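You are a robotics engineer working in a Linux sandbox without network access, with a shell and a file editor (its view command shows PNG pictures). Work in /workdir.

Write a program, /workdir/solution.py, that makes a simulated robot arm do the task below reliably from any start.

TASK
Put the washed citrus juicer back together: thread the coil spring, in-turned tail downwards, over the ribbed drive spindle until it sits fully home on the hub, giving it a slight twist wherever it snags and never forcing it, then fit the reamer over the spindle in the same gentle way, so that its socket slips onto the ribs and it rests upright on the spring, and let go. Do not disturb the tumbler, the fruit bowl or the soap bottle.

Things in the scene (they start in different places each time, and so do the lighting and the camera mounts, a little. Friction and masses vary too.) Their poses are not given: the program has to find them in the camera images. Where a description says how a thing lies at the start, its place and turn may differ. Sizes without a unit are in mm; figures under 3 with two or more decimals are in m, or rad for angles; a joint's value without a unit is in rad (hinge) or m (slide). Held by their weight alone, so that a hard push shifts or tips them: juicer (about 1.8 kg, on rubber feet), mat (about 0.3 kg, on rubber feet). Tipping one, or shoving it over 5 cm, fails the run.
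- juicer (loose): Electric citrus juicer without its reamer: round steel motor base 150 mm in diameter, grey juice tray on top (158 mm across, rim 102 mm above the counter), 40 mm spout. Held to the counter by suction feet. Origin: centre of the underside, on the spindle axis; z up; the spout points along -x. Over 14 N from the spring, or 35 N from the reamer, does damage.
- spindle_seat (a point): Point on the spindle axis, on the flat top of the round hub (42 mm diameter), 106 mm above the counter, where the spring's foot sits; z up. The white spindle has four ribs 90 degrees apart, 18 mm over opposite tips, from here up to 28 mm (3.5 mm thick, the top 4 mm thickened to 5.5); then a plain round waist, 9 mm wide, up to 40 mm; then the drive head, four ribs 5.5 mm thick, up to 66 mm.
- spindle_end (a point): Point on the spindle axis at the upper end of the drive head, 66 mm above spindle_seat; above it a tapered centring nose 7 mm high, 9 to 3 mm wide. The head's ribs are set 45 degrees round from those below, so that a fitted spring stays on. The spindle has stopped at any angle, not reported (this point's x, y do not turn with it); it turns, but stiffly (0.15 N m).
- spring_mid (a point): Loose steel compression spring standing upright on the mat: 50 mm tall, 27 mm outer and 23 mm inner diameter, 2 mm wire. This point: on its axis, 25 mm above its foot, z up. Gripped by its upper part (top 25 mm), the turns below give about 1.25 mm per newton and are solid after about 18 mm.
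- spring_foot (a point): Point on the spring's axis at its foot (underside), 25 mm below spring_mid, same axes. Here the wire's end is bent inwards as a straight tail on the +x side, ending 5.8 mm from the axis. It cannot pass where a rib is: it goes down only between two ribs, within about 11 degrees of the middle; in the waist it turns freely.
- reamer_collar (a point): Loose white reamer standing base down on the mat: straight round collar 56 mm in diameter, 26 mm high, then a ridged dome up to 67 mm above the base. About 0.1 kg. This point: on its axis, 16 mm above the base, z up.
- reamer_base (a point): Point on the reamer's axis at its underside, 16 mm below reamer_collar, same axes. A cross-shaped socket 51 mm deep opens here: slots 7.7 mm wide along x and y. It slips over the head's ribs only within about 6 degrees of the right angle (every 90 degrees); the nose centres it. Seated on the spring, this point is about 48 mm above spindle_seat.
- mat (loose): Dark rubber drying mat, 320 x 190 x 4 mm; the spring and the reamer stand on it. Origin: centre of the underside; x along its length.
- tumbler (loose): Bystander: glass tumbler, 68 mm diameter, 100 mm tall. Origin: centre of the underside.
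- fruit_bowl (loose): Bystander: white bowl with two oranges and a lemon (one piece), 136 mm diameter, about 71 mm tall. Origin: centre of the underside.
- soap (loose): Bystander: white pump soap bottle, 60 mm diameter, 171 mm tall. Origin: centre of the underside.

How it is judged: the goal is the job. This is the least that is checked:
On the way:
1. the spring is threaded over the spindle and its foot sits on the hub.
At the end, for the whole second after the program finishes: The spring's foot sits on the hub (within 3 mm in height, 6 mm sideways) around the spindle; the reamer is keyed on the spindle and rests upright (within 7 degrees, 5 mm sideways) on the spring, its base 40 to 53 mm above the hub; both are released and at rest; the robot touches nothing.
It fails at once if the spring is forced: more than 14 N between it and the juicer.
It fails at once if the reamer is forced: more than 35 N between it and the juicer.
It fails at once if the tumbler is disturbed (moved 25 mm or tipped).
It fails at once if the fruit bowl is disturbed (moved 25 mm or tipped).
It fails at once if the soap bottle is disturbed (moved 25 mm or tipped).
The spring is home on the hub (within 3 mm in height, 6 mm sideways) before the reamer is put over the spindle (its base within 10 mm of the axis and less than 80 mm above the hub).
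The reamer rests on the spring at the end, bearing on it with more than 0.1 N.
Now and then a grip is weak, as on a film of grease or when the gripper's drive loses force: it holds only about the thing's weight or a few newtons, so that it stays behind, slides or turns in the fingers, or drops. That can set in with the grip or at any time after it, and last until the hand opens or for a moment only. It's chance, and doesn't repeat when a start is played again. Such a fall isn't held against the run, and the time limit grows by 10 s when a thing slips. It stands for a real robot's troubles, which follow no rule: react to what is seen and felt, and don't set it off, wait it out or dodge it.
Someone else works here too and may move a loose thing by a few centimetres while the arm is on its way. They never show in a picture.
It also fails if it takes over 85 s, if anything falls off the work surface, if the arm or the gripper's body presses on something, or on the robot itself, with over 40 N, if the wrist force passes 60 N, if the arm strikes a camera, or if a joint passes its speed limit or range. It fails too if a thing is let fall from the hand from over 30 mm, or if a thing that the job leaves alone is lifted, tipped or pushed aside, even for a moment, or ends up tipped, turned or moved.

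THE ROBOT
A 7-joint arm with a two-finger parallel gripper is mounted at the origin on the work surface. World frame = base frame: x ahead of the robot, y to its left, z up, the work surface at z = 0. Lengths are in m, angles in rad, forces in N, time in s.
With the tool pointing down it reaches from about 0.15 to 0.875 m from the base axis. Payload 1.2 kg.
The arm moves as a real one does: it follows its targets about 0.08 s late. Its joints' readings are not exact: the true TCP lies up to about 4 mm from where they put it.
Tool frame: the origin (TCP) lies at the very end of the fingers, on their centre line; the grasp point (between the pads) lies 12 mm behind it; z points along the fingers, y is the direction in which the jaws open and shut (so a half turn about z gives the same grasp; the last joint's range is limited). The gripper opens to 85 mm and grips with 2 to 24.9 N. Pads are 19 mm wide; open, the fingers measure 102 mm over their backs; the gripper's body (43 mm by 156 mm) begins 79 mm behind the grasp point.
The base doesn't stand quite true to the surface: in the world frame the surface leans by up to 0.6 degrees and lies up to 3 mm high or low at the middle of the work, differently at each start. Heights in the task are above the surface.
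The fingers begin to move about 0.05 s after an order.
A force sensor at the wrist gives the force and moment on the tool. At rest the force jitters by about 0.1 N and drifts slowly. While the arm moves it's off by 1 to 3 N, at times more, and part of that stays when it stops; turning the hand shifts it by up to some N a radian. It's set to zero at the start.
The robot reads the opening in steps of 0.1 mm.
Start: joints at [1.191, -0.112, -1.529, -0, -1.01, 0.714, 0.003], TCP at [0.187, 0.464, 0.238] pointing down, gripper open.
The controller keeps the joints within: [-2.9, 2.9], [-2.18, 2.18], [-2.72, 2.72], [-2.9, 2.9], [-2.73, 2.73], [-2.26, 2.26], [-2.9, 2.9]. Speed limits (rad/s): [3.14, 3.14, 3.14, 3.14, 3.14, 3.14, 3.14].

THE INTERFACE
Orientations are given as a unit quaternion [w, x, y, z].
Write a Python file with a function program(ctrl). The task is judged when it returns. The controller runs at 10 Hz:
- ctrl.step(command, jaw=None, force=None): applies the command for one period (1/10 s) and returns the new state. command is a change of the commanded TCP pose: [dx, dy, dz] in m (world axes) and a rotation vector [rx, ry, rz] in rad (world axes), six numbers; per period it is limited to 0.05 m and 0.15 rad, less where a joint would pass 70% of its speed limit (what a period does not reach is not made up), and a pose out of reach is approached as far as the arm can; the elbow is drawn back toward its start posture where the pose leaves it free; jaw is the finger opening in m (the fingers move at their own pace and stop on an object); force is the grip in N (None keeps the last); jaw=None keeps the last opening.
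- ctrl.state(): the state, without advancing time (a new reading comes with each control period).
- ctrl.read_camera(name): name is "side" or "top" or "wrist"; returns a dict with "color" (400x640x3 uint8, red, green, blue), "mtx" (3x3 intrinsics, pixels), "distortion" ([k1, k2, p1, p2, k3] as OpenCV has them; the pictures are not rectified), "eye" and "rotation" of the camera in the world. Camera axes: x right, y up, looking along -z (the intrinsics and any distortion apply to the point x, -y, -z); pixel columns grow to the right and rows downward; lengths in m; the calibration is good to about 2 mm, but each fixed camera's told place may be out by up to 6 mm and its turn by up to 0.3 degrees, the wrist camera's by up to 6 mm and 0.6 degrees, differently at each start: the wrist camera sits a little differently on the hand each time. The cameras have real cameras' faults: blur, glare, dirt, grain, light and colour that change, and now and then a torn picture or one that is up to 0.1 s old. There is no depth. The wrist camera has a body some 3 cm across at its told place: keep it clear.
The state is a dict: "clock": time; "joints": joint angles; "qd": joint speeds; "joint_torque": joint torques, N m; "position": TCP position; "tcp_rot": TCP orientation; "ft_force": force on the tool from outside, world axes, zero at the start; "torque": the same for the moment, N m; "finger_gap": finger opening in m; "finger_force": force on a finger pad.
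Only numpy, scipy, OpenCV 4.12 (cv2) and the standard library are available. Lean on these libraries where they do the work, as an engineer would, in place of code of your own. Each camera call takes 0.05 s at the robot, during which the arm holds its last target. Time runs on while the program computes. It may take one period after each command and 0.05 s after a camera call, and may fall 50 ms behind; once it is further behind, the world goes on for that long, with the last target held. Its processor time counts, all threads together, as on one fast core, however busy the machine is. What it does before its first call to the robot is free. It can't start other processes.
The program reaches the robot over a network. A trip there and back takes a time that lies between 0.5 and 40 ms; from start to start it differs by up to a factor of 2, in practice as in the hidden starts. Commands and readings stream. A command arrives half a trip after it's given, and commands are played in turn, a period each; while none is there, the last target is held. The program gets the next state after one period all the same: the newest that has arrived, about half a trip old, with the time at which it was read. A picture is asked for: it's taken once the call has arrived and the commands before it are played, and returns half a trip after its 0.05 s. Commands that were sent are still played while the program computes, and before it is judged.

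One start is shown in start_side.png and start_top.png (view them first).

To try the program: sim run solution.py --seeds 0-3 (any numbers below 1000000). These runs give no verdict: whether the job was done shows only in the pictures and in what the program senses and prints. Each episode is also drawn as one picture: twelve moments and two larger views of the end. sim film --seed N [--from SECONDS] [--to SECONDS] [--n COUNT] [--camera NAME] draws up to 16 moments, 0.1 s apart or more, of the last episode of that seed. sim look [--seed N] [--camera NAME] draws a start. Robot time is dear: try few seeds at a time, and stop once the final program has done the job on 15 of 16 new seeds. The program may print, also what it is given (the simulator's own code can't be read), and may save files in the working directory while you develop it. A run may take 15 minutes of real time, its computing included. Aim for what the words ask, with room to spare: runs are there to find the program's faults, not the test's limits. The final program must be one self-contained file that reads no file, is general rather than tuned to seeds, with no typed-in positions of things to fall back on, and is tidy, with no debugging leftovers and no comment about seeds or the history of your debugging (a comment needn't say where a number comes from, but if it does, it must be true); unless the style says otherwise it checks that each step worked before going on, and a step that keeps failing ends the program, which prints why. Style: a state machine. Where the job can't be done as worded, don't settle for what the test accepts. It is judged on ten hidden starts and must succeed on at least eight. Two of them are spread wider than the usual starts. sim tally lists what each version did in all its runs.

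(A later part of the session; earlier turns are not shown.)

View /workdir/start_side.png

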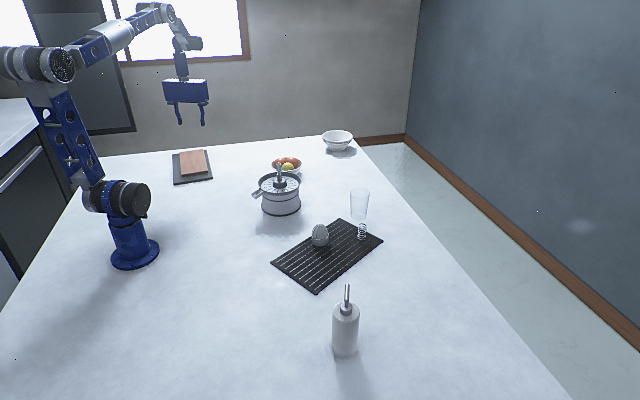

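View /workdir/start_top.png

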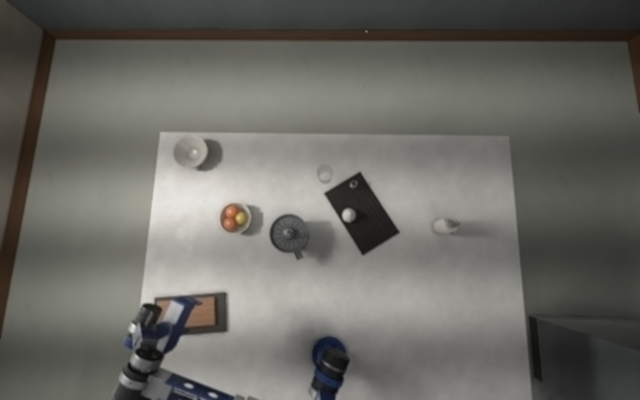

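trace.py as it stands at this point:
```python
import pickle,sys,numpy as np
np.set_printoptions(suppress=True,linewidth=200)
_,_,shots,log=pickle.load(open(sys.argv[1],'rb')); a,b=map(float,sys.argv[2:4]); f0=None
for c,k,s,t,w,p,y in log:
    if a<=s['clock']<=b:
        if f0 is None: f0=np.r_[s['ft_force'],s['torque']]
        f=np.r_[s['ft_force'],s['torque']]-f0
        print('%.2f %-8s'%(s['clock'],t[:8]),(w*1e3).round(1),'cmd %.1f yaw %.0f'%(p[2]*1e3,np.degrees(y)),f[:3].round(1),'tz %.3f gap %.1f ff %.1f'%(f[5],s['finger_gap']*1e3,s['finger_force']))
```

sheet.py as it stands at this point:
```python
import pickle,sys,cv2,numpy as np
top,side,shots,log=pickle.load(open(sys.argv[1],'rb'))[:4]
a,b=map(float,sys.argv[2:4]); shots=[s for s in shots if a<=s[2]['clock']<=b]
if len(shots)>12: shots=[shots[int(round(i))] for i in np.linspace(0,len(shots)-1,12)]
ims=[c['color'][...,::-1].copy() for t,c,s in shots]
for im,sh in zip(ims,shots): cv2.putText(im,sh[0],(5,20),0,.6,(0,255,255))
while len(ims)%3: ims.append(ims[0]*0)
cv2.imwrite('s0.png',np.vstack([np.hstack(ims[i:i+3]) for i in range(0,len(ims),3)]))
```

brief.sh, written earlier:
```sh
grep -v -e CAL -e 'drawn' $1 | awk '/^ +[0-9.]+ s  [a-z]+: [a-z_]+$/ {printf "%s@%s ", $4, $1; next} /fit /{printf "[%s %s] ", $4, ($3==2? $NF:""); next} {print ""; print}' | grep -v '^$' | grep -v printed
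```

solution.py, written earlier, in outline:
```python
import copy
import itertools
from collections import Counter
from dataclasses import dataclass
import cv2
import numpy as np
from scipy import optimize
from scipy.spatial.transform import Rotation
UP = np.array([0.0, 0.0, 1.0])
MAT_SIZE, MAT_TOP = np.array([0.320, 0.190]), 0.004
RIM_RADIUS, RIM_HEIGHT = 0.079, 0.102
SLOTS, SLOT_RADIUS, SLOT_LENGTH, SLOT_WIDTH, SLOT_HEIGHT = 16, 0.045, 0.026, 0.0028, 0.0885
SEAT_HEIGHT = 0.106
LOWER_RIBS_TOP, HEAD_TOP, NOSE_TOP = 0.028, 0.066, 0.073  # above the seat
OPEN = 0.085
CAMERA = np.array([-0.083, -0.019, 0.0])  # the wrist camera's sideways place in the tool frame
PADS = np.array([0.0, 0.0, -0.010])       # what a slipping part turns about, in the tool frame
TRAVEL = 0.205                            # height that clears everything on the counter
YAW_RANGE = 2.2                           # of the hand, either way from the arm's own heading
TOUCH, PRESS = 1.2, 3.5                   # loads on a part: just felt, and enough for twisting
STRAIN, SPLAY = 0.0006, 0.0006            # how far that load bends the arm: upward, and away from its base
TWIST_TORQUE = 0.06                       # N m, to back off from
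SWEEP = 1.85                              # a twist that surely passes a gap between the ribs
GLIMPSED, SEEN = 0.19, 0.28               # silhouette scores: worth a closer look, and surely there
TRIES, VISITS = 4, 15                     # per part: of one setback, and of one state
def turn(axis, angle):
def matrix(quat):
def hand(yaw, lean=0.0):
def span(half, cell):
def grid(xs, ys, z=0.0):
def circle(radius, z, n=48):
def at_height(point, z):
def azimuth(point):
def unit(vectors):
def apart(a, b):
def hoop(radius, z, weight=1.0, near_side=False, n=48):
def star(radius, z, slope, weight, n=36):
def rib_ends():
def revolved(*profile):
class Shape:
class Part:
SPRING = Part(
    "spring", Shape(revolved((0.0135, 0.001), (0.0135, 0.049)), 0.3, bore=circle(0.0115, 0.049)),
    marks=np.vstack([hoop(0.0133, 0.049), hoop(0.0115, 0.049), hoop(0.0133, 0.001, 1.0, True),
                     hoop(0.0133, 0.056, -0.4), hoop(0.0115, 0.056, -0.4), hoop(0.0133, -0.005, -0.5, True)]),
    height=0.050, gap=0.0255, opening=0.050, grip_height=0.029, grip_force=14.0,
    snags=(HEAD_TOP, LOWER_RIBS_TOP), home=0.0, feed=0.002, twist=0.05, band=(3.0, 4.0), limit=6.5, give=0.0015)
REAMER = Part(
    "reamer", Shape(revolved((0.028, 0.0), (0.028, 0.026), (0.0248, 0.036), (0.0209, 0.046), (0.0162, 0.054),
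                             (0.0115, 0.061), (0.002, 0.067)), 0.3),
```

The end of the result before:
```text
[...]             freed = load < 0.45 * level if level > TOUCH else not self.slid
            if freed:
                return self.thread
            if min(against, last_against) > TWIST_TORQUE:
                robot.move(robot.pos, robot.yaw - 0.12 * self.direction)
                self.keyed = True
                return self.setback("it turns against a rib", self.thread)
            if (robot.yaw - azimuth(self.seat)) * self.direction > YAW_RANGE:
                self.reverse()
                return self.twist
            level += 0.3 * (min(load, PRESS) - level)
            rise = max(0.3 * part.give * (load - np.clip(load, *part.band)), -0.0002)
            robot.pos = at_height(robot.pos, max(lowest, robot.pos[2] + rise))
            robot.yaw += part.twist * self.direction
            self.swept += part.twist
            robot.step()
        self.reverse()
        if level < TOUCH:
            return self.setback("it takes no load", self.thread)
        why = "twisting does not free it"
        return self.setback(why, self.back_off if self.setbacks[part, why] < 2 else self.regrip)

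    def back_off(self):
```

```bash
cd /workdir && (cat solution.py rec.py fA.py; echo "START=(0.075,0.075)") > dev.py; (cat solution.py rec.py fA.py | sed '/^def _load/,$d'; echo "START=(0.075,0.075)") > dev0.py; (sim run dev.py --seeds 107 > out.txt & sim run dev0.py --seeds 109 > o0.txt; wait); bash brief.sh out.txt; bash brief.sh o0.txt
```

```text
seed 107: ran (61.03 s, 2.76 s of it while the program computed)
  peaks (forces smoothed over 0.04 s; joint_speed as a share of its limit): {'wrist_N': 14.04, 'joint_speed': 0.54}
    REC d/r_1799220082_8170.pkl
survey@0.0 calibrate@0.0 find@9.1 [0.67 ] [0.7 ] approach@11.7 [0.73 ] [0.69 ] [0.7 3.8]] grasp@15.2 [0.65 ] 
          inhand spring [-0.2 -0.  28.9] [ 0.1  0.  28.9]
carry@17.7 align@20.2 thread@21.8 
          slip [ 0.   0.  13.5] 0
     26.8 s  spring: it slid out of the fingers
regrip@26.8 thread@28.3 release@28.9 approach@30.6 [0.7 ] [0.48 ] grasp@35.3 [0.43 ] 
          inhand reamer [0.1 0.  9.1] [-1.2  0.   9.1]
carry@38.2 align@40.6 thread@42.1 
     43.5 s  reamer: it slid out of the fingers
regrip@43.5 
     44.8 s  reamer: it fell
search@44.8 
     49.0 s  reamer: it is not standing anywhere in sight
search@49.0 
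     51.7 s  reamer: it is not standing anywhere in sight
search@51.7 
     57.2 s  reamer: it is not standing anywhere in sight
search@57.2 
    Giving up. reamer: it is not standing anywhere in sight, 4 times
1 run
seed 109: ran (51.49 s, 2.12 s of it while the program computed)
  peaks (forces smoothed over 0.04 s; joint_speed as a share of its limit): {'wrist_N': 4.11, 'joint_speed': 0.47}
    REC d/r_1799220082_8166.pkl
survey@0.0 calibrate@0.0 find@9.5 [0.58 ] [0.7 ] approach@11.8 [0.8 ] [0.5 ] [0.65 3.5]] grasp@15.8 [0.46 ] 
          inhand spring [ 0.   0.  28.8] [ 0.5  0.  28.8]
carry@18.1 align@20.8 thread@22.0 release@27.0 approach@28.8 [0.69 ] [0.6 ] grasp@33.9 [0.49 ] 
          inhand reamer [-0.   0.   8.9] [1.2 0.  8.9]
carry@36.8 align@39.2 thread@40.5 twist@42.0 thread@45.8 release@48.3 inspect@49.8 
     50.1 s  reamer: the juicer is together
1 run
```

```bash
cd /workdir && python3 trace.py d/r_1799220082_8170.pkl 21.8 29.5 | awk 'NR%2==0' | cut -c1-100; python3 trace.py d/r_1799220082_8170.pkl 42 45.5 | cut -c1-100; echo; python3 trace.py d/r_1799220082_8166.pkl 22 28 | awk 'NR%2==0'| cut -c1-100; python3 sheet.py d/r_1799220082_8170.pkl 22 47
```

View /workdir/s0.png

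```text
21.93 thread   [ 0.1  0.1 77.8] cmd 76.0 yaw 79 [-0.2  0.3 -0.2] tz 0.005 gap 25.8 ff 14.0
22.12 thread   [-0.8  0.1 73.5] cmd 72.0 yaw 79 [ 0.1 -0.3  0.1] tz -0.001 gap 25.8 ff 14.0
22.38 thread   [-0.5  0.2 69.9] cmd 68.0 yaw 79 [0.5 0.1 0.4] tz 0.000 gap 26.4 ff 2.0
22.58 thread   [-0.6  0.2 65.9] cmd 64.0 yaw 79 [0.1 0.4 1.1] tz -0.001 gap 26.4 ff 2.0
22.85 thread   [-0.4  0.9 62.7] cmd 60.0 yaw 79 [-0.1 -0.1  3. ] tz 0.010 gap 26.4 ff 2.0
23.05 thread   [ 0.6  4.2 58.7] cmd 56.0 yaw 79 [-0.   0.3  3.3] tz 0.004 gap 26.3 ff 2.0
23.32 thread   [ 0.3  1.9 54.2] cmd 52.0 yaw 79 [0.1 1.4 4.9] tz 0.004 gap 26.3 ff 2.0
23.52 thread   [-0.1  0.2 49.8] cmd 48.0 yaw 79 [0.1 1.  4. ] tz -0.016 gap 26.3 ff 2.0
23.78 thread   [-0.4 -0.2 45.7] cmd 44.0 yaw 79 [0.2 0.8 4. ] tz 0.006 gap 26.2 ff 2.0
23.98 thread   [-0.3 -0.1 41.7] cmd 40.0 yaw 79 [0.4 1.2 4.4] tz -0.011 gap 26.1 ff 2.0
24.25 thread   [-0.6 -0.1 37.7] cmd 36.0 yaw 79 [0.  1.1 3.9] tz -0.001 gap 26.0 ff 2.0
24.45 thread   [-0.5 -0.2 33.7] cmd 32.0 yaw 79 [0.5 1.4 3.7] tz -0.008 gap 25.9 ff 2.0
24.72 thread   [ 0.3 -0.2 29.1] cmd 28.0 yaw 79 [2.  1.4 1.7] tz 0.001 gap 25.8 ff 2.0
24.92 thread   [ 0.2 -0.2 25.3] cmd 24.0 yaw 79 [2.1 1.3 2. ] tz 0.020 gap 25.8 ff 2.0
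25.24 thread   [ 0.1 -0.3 22.3] cmd 20.0 yaw 79 [1.7 1.2 3. ] tz 0.010 gap 25.7 ff 2.0
25.44 thread   [-0.2 -0.7 18.6] cmd 16.0 yaw 79 [2.1 0.2 4. ] tz -0.010 gap 25.6 ff 2.0
25.70 thread   [-0.4 -1.7 13.9] cmd 12.0 yaw 79 [ 1.8 -0.   4.1] tz 0.005 gap 25.6 ff 2.0
25.90 thread   [-0.6 -2.5  9.6] cmd 8.0 yaw 79 [1.  0.4 3.9] tz 0.015 gap 25.5 ff 2.0
26.16 thread   [-0.7 -2.6  5.5] cmd 4.0 yaw 79 [0.6 0.2 4.3] tz 0.008 gap 25.4 ff 2.0
26.36 thread   [-0.6 -2.3  1.4] cmd -0.0 yaw 79 [ 1.3 -1.4  4.2] tz -0.006 gap 24.8 ff 2.0
26.62 thread   [-0.5 -0.8 -2.4] cmd -4.0 yaw 79 [ 1.5 -1.3  3.9] tz 0.010 gap 24.6 ff 1.9
26.82 thread   [-1.1  1.5 -6.8] cmd -8.0 yaw 79 [ 1.7 -0.7  3.7] tz 0.016 gap 20.7 ff 1.9
27.02 regrip   [-5.2  2.2 -9.8] cmd -8.0 yaw 79 [0.1 0.  0.1] tz -0.012 gap 31.5 ff 0.0
27.22 regrip   [ -3.    2.5 -10. ] cmd -5.5 yaw 79 [0.5 0.4 0.6] tz 0.001 gap 33.5 ff 0.0
27.42 regrip   [-3.1  1.  -4.4] cmd 2.0 yaw 79 [ 0.3 -0.2 -0.2] tz 0.001 gap 33.5 ff 0.0
27.62 regrip   [-0.1 -0.2  0.5] cmd 2.0 yaw 79 [ 0.2 -0.2  0.7] tz -0.002 gap 31.4 ff 0.0
27.82 regrip   [-0.9 -0.7  1.1] cmd 2.0 yaw 79 [-0.1 -0.1 -0.3] tz -0.010 gap 24.1 ff 14.0
28.02 regrip   [-0.4 -0.6  4.2] cmd 6.0 yaw 79 [ 0.2 -0.2 -0. ] tz 0.004 gap 24.1 ff 14.0
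28.22 regrip   [ 0.4 -0.4  6.4] cmd 6.0 yaw 79 [ 0.3 -0.1  0.1] tz -0.004 gap 24.1 ff 14.0
28.42 thread   [ 0.4 -0.4  6.4] cmd 4.0 yaw 79 [ 0.2 -0.3  0.1] tz -0.007 gap 24.1 ff 14.0
28.62 thread   [ 0.6 -0.5  5. ] cmd 0.0 yaw 79 [-0.  -0.4  1.4] tz 0.010 gap 24.1 ff 14.0
28.88 thread   [-0.4 -0.7  0.2] cmd -4.0 yaw 79 [-0.7 -0.3  3.7] tz -0.001 gap 24.1 ff 14.0
29.15 release  [-0.1 -0.6 -0.1] cmd -1.6 yaw 79 [-1.3 -1.1  6.1] tz 0.003 gap 24.1 ff 14.0
29.35 release  [-0.2 -0.7 -0.1] cmd 0.8 yaw 79 [-0.2 -0.7  5.2] tz 0.001 gap 24.1 ff 14.0
42.02 align    [ 5.  -2.  86.1] cmd 78.0 yaw -58 [0. 0. 0.] tz 0.000 gap 55.3 ff 20.1
42.12 align    [ 5.1 -1.9 86.1] cmd 78.0 yaw -58 [0.  0.4 0.1] tz -0.006 gap 55.3 ff 20.0
42.23 thread   [ 5.1 -2.  85.7] cmd 76.0 yaw -58 [-0.  -0.2  1.1] tz -0.002 gap 55.3 ff 20.1
42.33 thread   [ 5.3 -2.1 84.2] cmd 74.0 yaw -58 [-0.5 -0.3  2.2] tz -0.012 gap 55.3 ff 20.1
42.42 thread   [ 6.1 -1.9 83.2] cmd 72.0 yaw -58 [ 0.4 -0.3  4.1] tz -0.016 gap 55.3 ff 20.2
42.58 thread   [ 5.2 -1.9 79.3] cmd 71.2 yaw -58 [ 1.4  0.2 -2.6] tz -0.018 gap 55.3 ff 20.8
42.68 thread   [ 5.8 -1.8 78.7] cmd 69.2 yaw -58 [ 0.4 -0.8  0.8] tz -0.007 gap 55.3 ff 20.2
42.78 thread   [ 6.1 -1.9 77.8] cmd 67.2 yaw -58 [ 0.6 -1.4  2. ] tz -0.021 gap 55.3 ff 20.2
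42.88 thread   [ 6.6 -2.  76.9] cmd 65.2 yaw -58 [ 0.2 -1.9  4.3] tz -0.014 gap 55.3 ff 20.2
43.04 thread   [ 8.1 -2.1 75.9] cmd 64.4 yaw -58 [ 1.4 -2.2  3.2] tz -0.034 gap 55.3 ff 20.1
43.14 thread   [ 8.7 -2.1 75.3] cmd 63.6 yaw -58 [ 2.  -2.   3.8] tz -0.031 gap 55.3 ff 20.1
43.24 thread   [ 9.1 -2.1 74.9] cmd 62.8 yaw -58 [ 2.  -2.3  4.1] tz -0.034 gap 55.3 ff 20.1
43.34 thread   [ 6.8 -1.5 71.3] cmd 62.0 yaw -58 [ 1.9 -0.1 -1.9] tz -0.058 gap 58.9 ff 3.9
43.51 thread   [ 6.4 -1.4 69.9] cmd 61.2 yaw -58 [ 1.2  0.2 -0.5] tz -0.069 gap 59.5 ff 4.4
43.61 regrip   [ 6.6 -1.2 69.3] cmd 61.2 yaw -58 [ 1.2  1.4 -2.7] tz -0.075 gap 61.2 ff 3.1
43.71 regrip   [ 5.8 -0.8 67.8] cmd 61.2 yaw -58 [ 2.3  2.1 -4.8] tz -0.027 gap 62.8 ff 3.0
43.81 regrip   [ 4.1 -0.7 66.2] cmd 61.2 yaw -58 [ 1.3  1.8 -4.2] tz -0.025 gap 63.0 ff 3.2
43.91 regrip   [ 2.5  0.2 64. ] cmd 58.3 yaw -58 [ 2.1  1.  -3.1] tz -0.043 gap 63.2 ff 3.5
44.01 regrip   [ 1.8  2.3 58.9] cmd 52.9 yaw -58 [ 1.9  4.5 -5. ] tz 0.023 gap 63.0 ff 1.1
44.11 regrip   [-0.6  5.9 51.8] cmd 50.0 yaw -58 [ 1.2  5.  -6.9] tz 0.077 gap 63.0 ff 0.0
44.21 regrip   [-3.3  7.3 48.5] cmd 50.0 yaw -58 [ 1.   6.3 -7.1] tz 0.076 gap 63.0 ff 0.0
44.31 regrip   [-1.1  6.  48.6] cmd 50.0 yaw -58 [ 1.2  6.  -7. ] tz 0.085 gap 60.9 ff 0.0
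44.41 regrip   [-0.2  3.6 48.6] cmd 50.0 yaw -58 [ 0.6  6.4 -6.8] tz 0.072 gap 50.0 ff 0.1
44.51 regrip   [ 0.6  2.  48.7] cmd 50.0 yaw -58 [ 2.   6.8 -6.3] tz 0.086 gap 37.2 ff 0.4
44.61 regrip   [-0.7  1.4 48.5] cmd 50.0 yaw -58 [ 0.7  6.4 -7.7] tz 0.067 gap 31.7 ff 0.0
44.71 regrip   [-1.9  0.8 48.5] cmd 50.0 yaw -58 [ 1.2  6.4 -7.4] tz 0.067 gap 42.7 ff 0.0
44.81 regrip   [-1.4  0.3 48.5] cmd 50.0 yaw -58 [ 1.5  6.  -7.2] tz 0.061 gap 55.5 ff 0.0
44.91 search   [-1.1 -0.3 48.5] cmd 50.0 yaw -58 [ 1.4  6.4 -7. ] tz 0.072 gap 64.2 ff 0.0
45.01 search   [-1.  -0.9 48.5] cmd 50.0 yaw -58 [ 1.4  6.2 -7.2] tz 0.079 gap 75.9 ff 0.0
45.11 search   [-0.9 -1.5 48.5] cmd 50.0 yaw -58 [ 1.   6.2 -6.9] tz 0.080 gap 83.4 ff 0.0
45.21 search   [-0.8 -2.2 48.5] cmd 50.0 yaw -58 [ 1.2  5.9 -6.9] tz 0.075 gap 84.5 ff 0.0
45.31 search   [-0.6 -2.8 57.8] cmd 63.1 yaw -58 [ 1.1  6.1 -7.8] tz 0.069 gap 84.6 ff 0.0
45.41 search   [-1.3 -2.7 62.9] cmd 73.0 yaw -58 [ 0.3  7.3 -6.7] tz 0.066 gap 84.7 ff 0.0

22.13 thread   [ 0.   0.2 77.7] cmd 76.0 yaw -78 [-0.2 -0.1  0.3] tz -0.007 gap 25.1 ff 14.0
22.33 thread   [-0.5  0.4 73.5] cmd 72.0 yaw -78 [ 0.1 -0.1  0.2] tz -0.004 gap 25.1 ff 14.0
22.59 thread   [-0.7  0.4 69.8] cmd 68.0 yaw -78 [ 0.4 -0.5 -0.4] tz 0.004 gap 25.6 ff 2.0
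22.79 thread   [-0.6  0.4 65.8] cmd 64.0 yaw -78 [ 0.2 -0.   0.4] tz -0.002 gap 25.6 ff 2.0
23.05 thread   [-0.5  0.2 61.7] cmd 60.0 yaw -78 [-0.4  0.1 -0.4] tz -0.003 gap 25.6 ff 2.0
23.25 thread   [-0.6  0.1 57.6] cmd 56.0 yaw -78 [-0.5  0.3 -0.7] tz -0.008 gap 25.6 ff 2.0
23.51 thread   [-0.5  0.1 53.7] cmd 52.0 yaw -78 [0.2 0.  0.6] tz -0.007 gap 25.6 ff 2.0
23.71 thread   [-0.6  0.1 49.6] cmd 48.0 yaw -78 [ 0.   0.3 -0. ] tz 0.003 gap 25.6 ff 2.0
23.97 thread   [-0.6  0.1 45.7] cmd 44.0 yaw -78 [0.4 0.5 0.2] tz -0.016 gap 25.6 ff 2.0
24.17 thread   [-0.6  0.1 41.6] cmd 40.0 yaw -78 [ 0.3 -0.2 -0.2] tz -0.008 gap 25.6 ff 2.0
24.43 thread   [-0.6  0.1 37.7] cmd 36.0 yaw -78 [0.1 0.3 0.3] tz -0.004 gap 25.6 ff 2.0
24.63 thread   [-0.6  0.1 33.6] cmd 32.0 yaw -78 [-0.1  0.2  0.6] tz 0.001 gap 25.6 ff 2.0
24.90 thread   [-0.4  0.1 29.7] cmd 28.0 yaw -78 [-0.   0.1 -0.4] tz -0.001 gap 25.6 ff 2.0
25.10 thread   [-0.6  0.1 25.8] cmd 24.0 yaw -78 [-0.2 -0.   1.2] tz -0.006 gap 25.6 ff 2.0
25.37 thread   [ 0.7 -0.1 21.6] cmd 20.0 yaw -78 [ 0.1  0.1 -0.1] tz -0.020 gap 25.6 ff 2.0
25.57 thread   [-0.2 -0.  17.4] cmd 16.0 yaw -78 [-0.4  0.   0.5] tz -0.007 gap 25.6 ff 2.0
25.83 thread   [-0.3 -0.  13.7] cmd 12.0 yaw -78 [1.3 0.5 0.5] tz -0.005 gap 25.6 ff 2.0
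26.03 thread   [-0.4 -0.   9.7] cmd 8.0 yaw -78 [-0.2  0.2  0.1] tz -0.004 gap 25.6 ff 2.0
26.30 thread   [-0.5  0.   5.7] cmd 4.0 yaw -78 [0.1 0.1 0.1] tz -0.000 gap 25.6 ff 2.0
26.50 thread   [-0.5  0.   1.7] cmd -0.0 yaw -78 [ 0.2 -0.3  0.8] tz -0.000 gap 25.6 ff 2.0
26.77 thread   [-0.5 -0.1 -2.1] cmd -4.0 yaw -78 [-0.3 -0.3  1.2] tz 0.006 gap 25.6 ff 2.0
26.97 thread   [-0.4 -0.1 -5.3] cmd -8.0 yaw -78 [-0.  -0.6  4.2] tz -0.007 gap 25.6 ff 2.0
27.28 release  [-0.4 -0.1 -6.8] cmd -5.6 yaw -78 [-0.1 -0.2  4.4] tz -0.006 gap 25.6 ff 2.0
27.48 release  [-0.5 -0.  -6.6] cmd -3.2 yaw -78 [ 1.  -0.2  3.8] tz -0.008 gap 25.6 ff 2.0
27.68 release  [-2.4  0.5 -4.8] cmd -2.0 yaw -78 [0.4 1.3 1. ] tz -0.005 gap 27.7 ff 0.1
27.88 release  [-3.   0.6 -4.4] cmd -2.0 yaw -78 [0.2 0.3 0.3] tz -0.015 gap 48.2 ff 0.0
```

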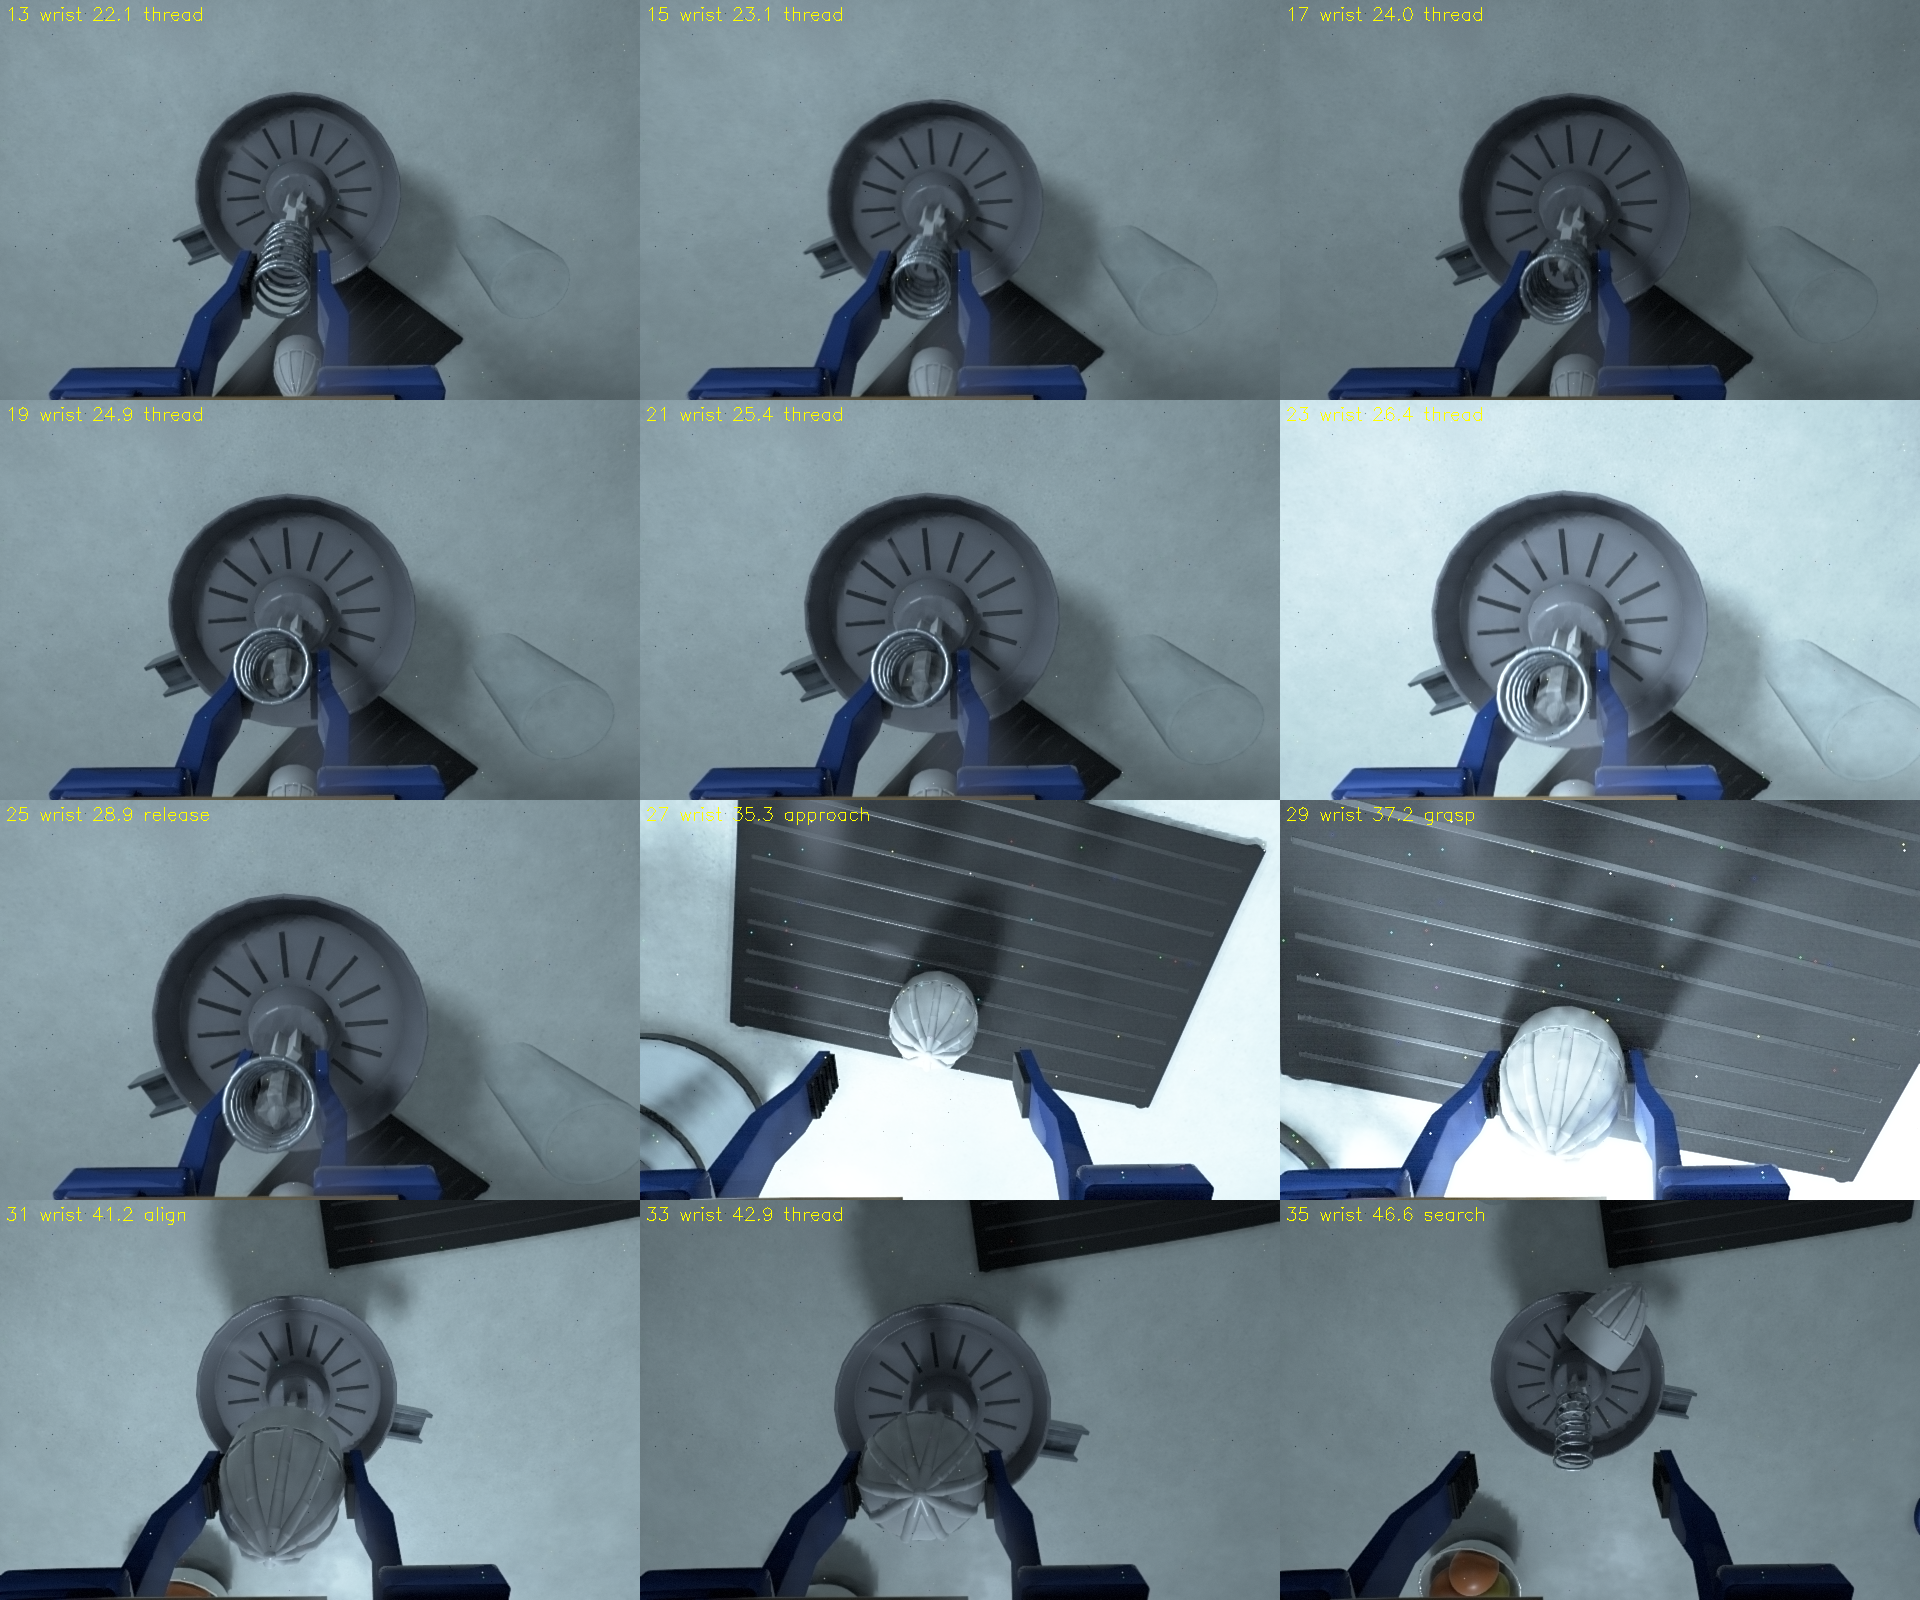

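```bash
cd /workdir && cat > cal3.py <<'E'
import pickle,glob,numpy as np,sys,re,time
from solution import *
np.set_printoptions(precision=2,suppress=True,linewidth=220)
cals={}
for f in sys.argv[1:]:
    for l in open(f):
        if 'REC' in l: rec=l.split()[1]; tips={}
        if 'CAL' in l: cals[rec]=eval('['+re.sub(r'\] \[','],[',l.split('CAL')[1])+']')+[tips]
        if 'inhand' in l: tips[l.split()[1]]=np.array(l.split('[')[2].strip(' ]\n').split(),float)/1000
for f,(m,lv,sh,tips) in cals.items():
    _,_,shots,log=pickle.load(open(f,'rb')); m=np.array(m)
    st=shots[0][2]; R=matrix(st['tcp_rot']); told=View(shots[0][1]).changed(rot=R.T,shift=-R.T@st['position'])
    print(f)
    for name,c,s in shots:
        if name.split()[3] in('thread','twist','release','align'):
            part=SPRING if s['finger_gap']<0.04 else REAMER; tip=tips[part.name]
            v=View(c); v.eye,v.rot=told.eye,told.rot; v=v.changed(m)
            u=max(marks_score(v,part.marks,PADS+turn('y',w)@(tip-PADS),np.outer(span(0.003,0.0005),UP),rot=turn('y',w)@hand(0.0)).max() for w in (-.035,0,.035))
            t=time.process_time(); r=find_slip(v,part,tip,0.0,span(0.42,0.035)); t=time.process_time()-t
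            r0=find_slip(v,part,tip,0.0,np.zeros(1))
            print('  ',name[:24].ljust(24),part.name,'%.2f'%u, r0 and (r0[0]-tip)*1e3, r and ((r[0]-tip)*1e3,round(r[1],2)),'%.0f ms'%(t*1e3))
E
python3 cal3.py out.txt o0.txt
```

```text
d/r_1799220082_8170.pkl
   12 wrist 20.9 align      spring 0.43 None None 65 ms
   13 wrist 22.1 thread     spring 0.42 None None 45 ms
   14 wrist 22.6 thread     spring 0.41 None None 63 ms
   15 wrist 23.1 thread     spring 0.34 None None 47 ms
   16 wrist 23.5 thread     spring 0.30 None None 65 ms
   17 wrist 24.0 thread     spring 0.15 None (array([10.75,  0.  , -3.54]), np.float64(0.28)) 46 ms
   18 wrist 24.4 thread     spring 0.11 None (array([-2.72,  0.  , 17.91]), np.float64(-0.07)) 58 ms
   19 wrist 24.9 thread     spring 0.04 [ 0.   0.  13.5] (array([ 1.36,  0.  , 13.47]), np.float64(0.04)) 96 ms
   20 wrist 24.9 thread     spring 0.02 None (array([ 6.77,  0.  , 11.39]), np.float64(0.18)) 73 ms
   21 wrist 25.4 thread     spring 0.10 None None 73 ms
   22 wrist 25.9 thread     spring 0.26 None None 71 ms
   23 wrist 26.4 thread     spring 0.17 None None 90 ms
   24 wrist 28.6 thread     spring 0.12 None (array([ 14.6 ,   0.  , -15.89]), np.float64(0.38)) 79 ms
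   25 wrist 28.9 release    spring 0.09 None (array([ 15.85,   0.  , -18.92]), np.float64(0.42)) 99 ms
   31 wrist 41.2 align      reamer 0.37 None None 52 ms
   32 wrist 42.4 thread     reamer 0.10 None (array([7.26, 0.  , 0.55]), np.float64(0.38)) 38 ms
   33 wrist 42.9 thread     reamer 0.06 None (array([7.26, 0.  , 0.55]), np.float64(0.38)) 42 ms
   34 wrist 43.3 thread     reamer 0.08 None None 43 ms
d/r_1799220082_8166.pkl
   12 wrist 21.1 align      spring 0.45 None None 74 ms
   13 wrist 22.3 thread     spring 0.46 None None 100 ms
   14 wrist 22.8 thread     spring 0.46 None None 85 ms
   15 wrist 23.2 thread     spring 0.47 None None 76 ms
   16 wrist 23.7 thread     spring 0.44 None None 77 ms
   17 wrist 24.2 thread     spring 0.44 None None 93 ms
   18 wrist 24.6 thread     spring 0.45 None None 64 ms
   19 wrist 25.1 thread     spring 0.46 None None 93 ms
   20 wrist 25.6 thread     spring 0.49 None None 70 ms
   21 wrist 26.0 thread     spring 0.31 None None 92 ms
   22 wrist 26.5 thread     spring 0.22 None None 63 ms
   23 wrist 27.0 thread     spring 0.19 None None 97 ms
   24 wrist 27.0 release    spring 0.19 None None 79 ms
   30 wrist 39.5 align      reamer 0.41 None None 44 ms
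   31 wrist 40.8 thread     reamer 0.41 None None 36 ms
   32 wrist 41.2 thread     reamer 0.41 None None 48 ms
   33 wrist 41.7 thread     reamer 0.41 None None 52 ms
   34 wrist 42.2 twist      reamer 0.38 None None 25 ms
   35 wrist 42.7 twist      reamer 0.39 None None 40 ms
   36 wrist 43.2 twist      reamer 0.37 None None 40 ms
   37 wrist 43.6 twist      reamer 0.38 None None 38 ms
   38 wrist 44.1 twist      reamer 0.37 None None 39 ms
   39 wrist 44.5 twist      reamer 0.39 None None 41 ms
   40 wrist 45.0 twist      reamer 0.37 None None 39 ms
   41 wrist 45.5 twist      reamer 0.33 None None 38 ms
   42 wrist 46.1 thread     reamer 0.32 None None 44 ms
   43 wrist 46.6 thread     reamer 0.34 None None 42 ms
   44 wrist 47.1 thread     reamer 0.35 None None 44 ms
```

```bash
cd /workdir && cat > fI.py <<'E'
# test rig: pictures of the fitted spring, and of one left on the ribs
_rel = Job.release
def release(self):
    n = _rel(self); r = self.robot
    for z in (0.237, 0.205):
        for k in range(3):
            r.move(at_height(self.seat, z), r.yaw - 0.6 * self.direction * (k > 0) * (1 if z > .21 else -1)); self.say('pic'); r.look()
    print('SEAT', self.seat.tolist())
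    return None
Job.release = release
E
cat solution.py rec.py fI.py > dev.py; sim run dev.py --seeds 111-114 > out.txt; bash brief.sh out.txt | grep -v -e inhand -e peaks -e pic
cat > cal4.py <<'E'
import pickle,glob,numpy as np,sys,re,time
from solution import *
np.set_printoptions(precision=2,suppress=True,linewidth=220)
cals={}
for l in open('out.txt'):
    if 'REC' in l: rec=l.split()[1]
    if 'CAL' in l: cals[rec]=eval('['+re.sub(r'\] \[','],[',l.split('CAL')[1])+']')
    if 'SEAT' in l: cals[rec].append(eval(l.split('SEAT')[1]))
ims=[]
for f,(m,lv,sh,seat) in cals.items():
    _,_,shots,log=pickle.load(open(f,'rb')); m,lv,sh,seat=map(np.array,(m,lv,sh,seat)); print(f)
    cal=[x for x in shots if 'calibrate' in x[0]][-2:]
    for name,c,s in cal+[x for x in shots if 'pic' in x[0]]:
        v=View(c).changed(m,lv,sh); se=find_seat(v,seat); se=seat if se is None else se
        row=[]
        for h in (0,0.026,0.063):
            g=np.stack(np.meshgrid(span(.002,.0005),span(.002,.0005),span(.002,.001)),-1).reshape(-1,3)
            row+=[marks_score(v,SPRING.marks,se+UP*h,g).max()]
        for h in (0,0.026,0.063):
            row+=[silhouette_score(v,SPRING.shape,se+UP*h,g,1.2).max()]
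        for h in (0,0.026,0.063):
            mk=np.vstack([hoop(0.0133,z,1.0,True) for z in np.arange(0.002,0.022,0.001)])
            row+=[marks_score(v,mk,se+UP*h,np.zeros((1,3))).max()]
        print('  ',name.ljust(28),np.array(row))
        if 'pic' in name:
            u,w=v.project(se+UP*0.03).astype(int); ims.append(cv2.resize(c['color'][w-70:w+70,u-55:u+55,::-1],None,fx=2.5,fy=2.5))
cv2.imwrite('s0.png',np.vstack([np.hstack(ims[i:i+6]) for i in range(0,len(ims),6)]))
E
python3 cal4.py
```

View /workdir/s0.png

```text
seed 111: ran (36.98 s, 2.17 s of it while the program computed)
    REC d/r_1799220336_13998.pkl
survey@0.0 calibrate@0.0 find@8.4 [0.77 ] [0.64 ] approach@11.2 [0.76 ] [0.58 ] [0.68 2.3]] grasp@14.8 [0.48 ] 
    SEAT [0.42966503004604695, 0.1308211968356208, 0.1059936803192174]
seed 112: ran (33.73 s, 1.88 s of it while the program computed)
    REC d/r_1799220336_13999.pkl
survey@0.0 calibrate@0.0 find@8.4 [0.56 ] [0.72 ] approach@10.5 [0.76 ] [0.65 ] [0.7 2.8]] grasp@14.1 [0.56 ] 
    SEAT [0.567929116571845, 0.1701874977003983, 0.10593336336349889]
seed 113: ran (38.15 s, 3.31 s of it while the program computed)
    REC d/r_1799220336_14000.pkl
survey@0.0 calibrate@0.0 find@10.2 [0.52 ] [0.65 ] approach@13.2 [0.78 ] [0.58 ] [0.61 1.8]] grasp@16.5 [0.43 ] 
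    SEAT [0.5847811958133078, 0.1718841297363368, 0.10592979872480132]
seed 114: ran (40.82 s, 2.62 s of it while the program computed)
    REC d/r_1799220335_14001.pkl
survey@0.0 calibrate@0.0 find@10.7 [0.61 ] [0.66 ] approach@13.2 [0.77 ] [0.69 ] [0.73 4.8]] grasp@16.9 [0.65 ] 
    SEAT [0.4444334820755488, -0.2858288712959255, 0.1056918652419843]
4 run
d/r_1799220336_13998.pkl
   4 wrist 6.6 calibrate        [ 0.05  0.16 -0.   -0.02  0.03 -0.03  0.11  0.01  0.01]
   5 wrist 8.4 calibrate        [ 0.07  0.09  0.06 -0.01  0.01 -0.03  0.05 -0.11 -0.01]
   26 wrist 30.5 pic            [ 0.17  0.08  0.09  0.05 -0.01  0.03  0.04  0.06  0.03]
   27 wrist 31.6 pic            [0.18 0.11 0.11 0.1  0.04 0.09 0.13 0.14 0.02]
   28 wrist 32.6 pic            [0.18 0.08 0.05 0.13 0.02 0.01 0.11 0.08 0.02]
   29 wrist 33.5 pic            [ 0.26  0.15  0.06  0.16  0.05 -0.04  0.2   0.12 -0.02]
   30 wrist 34.6 pic            [ 0.24  0.14  0.05  0.16  0.06 -0.02  0.19  0.15  0.06]
   31 wrist 35.6 pic            [ 0.22  0.14  0.04  0.06  0.05 -0.04  0.07  0.09 -0.06]
d/r_1799220336_13999.pkl
   4 wrist 6.5 calibrate        [ 0.07  0.19  0.01 -0.01  0.05 -0.02  0.1  -0.03  0.07]
   5 wrist 8.4 calibrate        [ 0.06  0.12  0.09 -0.01  0.06 -0.01  0.12 -0.1   0.06]
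   24 wrist 27.2 pic            [0.18 0.02 0.13 0.16 0.01 0.03 0.28 0.11 0.01]
   25 wrist 28.3 pic            [ 0.2   0.07  0.16  0.16 -0.03  0.12  0.19  0.15  0.05]
   26 wrist 29.4 pic            [0.21 0.08 0.13 0.24 0.06 0.06 0.2  0.12 0.08]
   27 wrist 30.2 pic            [0.22 0.1  0.03 0.2  0.06 0.03 0.17 0.11 0.09]
   28 wrist 31.3 pic            [ 0.24  0.08  0.08  0.18  0.03  0.01  0.2   0.16 -0.01]
   29 wrist 32.4 pic            [0.23 0.1  0.05 0.18 0.06 0.03 0.23 0.17 0.02]
d/r_1799220336_14000.pkl
   4 wrist 8.5 calibrate        [ 0.04  0.1   0.01 -0.02  0.02  0.01  0.13 -0.03  0.07]
   5 wrist 10.2 calibrate       [ 0.07  0.11  0.02 -0.02  0.02 -0.03  0.05 -0.04  0.06]
   27 wrist 31.7 pic            [ 0.2   0.02  0.09  0.14 -0.04  0.03  0.09  0.03  0.  ]
   28 wrist 32.7 pic            [ 0.26  0.07  0.12  0.15 -0.01  0.07  0.26  0.17 -0.01]
   29 wrist 33.8 pic            [ 0.15  0.06  0.07  0.11 -0.03  0.02  0.16  0.1   0.03]
   30 wrist 34.6 pic            [ 0.17  0.13  0.01  0.15  0.03 -0.03  0.17  0.12 -0.01]
   31 wrist 35.7 pic            [ 0.22  0.13  0.02  0.16  0.08 -0.02  0.18  0.11  0.05]
   32 wrist 36.8 pic            [ 0.19  0.1   0.09  0.12  0.01  0.02  0.16  0.01 -0.  ]
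d/r_1799220335_14001.pkl
   4 wrist 8.9 calibrate        [ 0.05  0.09  0.   -0.03  0.03 -0.03  0.13 -0.04  0.03]
   5 wrist 10.7 calibrate       [ 0.07  0.04 -0.01 -0.01 -0.03 -0.05  0.02 -0.05  0.  ]
   33 wrist 34.3 pic            [0.16 0.1  0.1  0.11 0.05 0.07 0.11 0.14 0.  ]
   34 wrist 35.4 pic            [0.18 0.04 0.13 0.15 0.04 0.1  0.16 0.09 0.01]
   35 wrist 36.5 pic            [ 0.17  0.04  0.13  0.17 -0.03  0.07  0.12  0.05  0.04]
   36 wrist 37.3 pic            [ 0.21  0.05  0.01  0.19  0.02 -0.01  0.16  0.09 -0.07]
   37 wrist 38.4 pic            [0.22 0.16 0.   0.18 0.12 0.   0.16 0.13 0.02]
   38 wrist 39.5 pic            [ 0.22  0.09  0.02  0.14  0.02 -0.02  0.23  0.1  -0.08]
```

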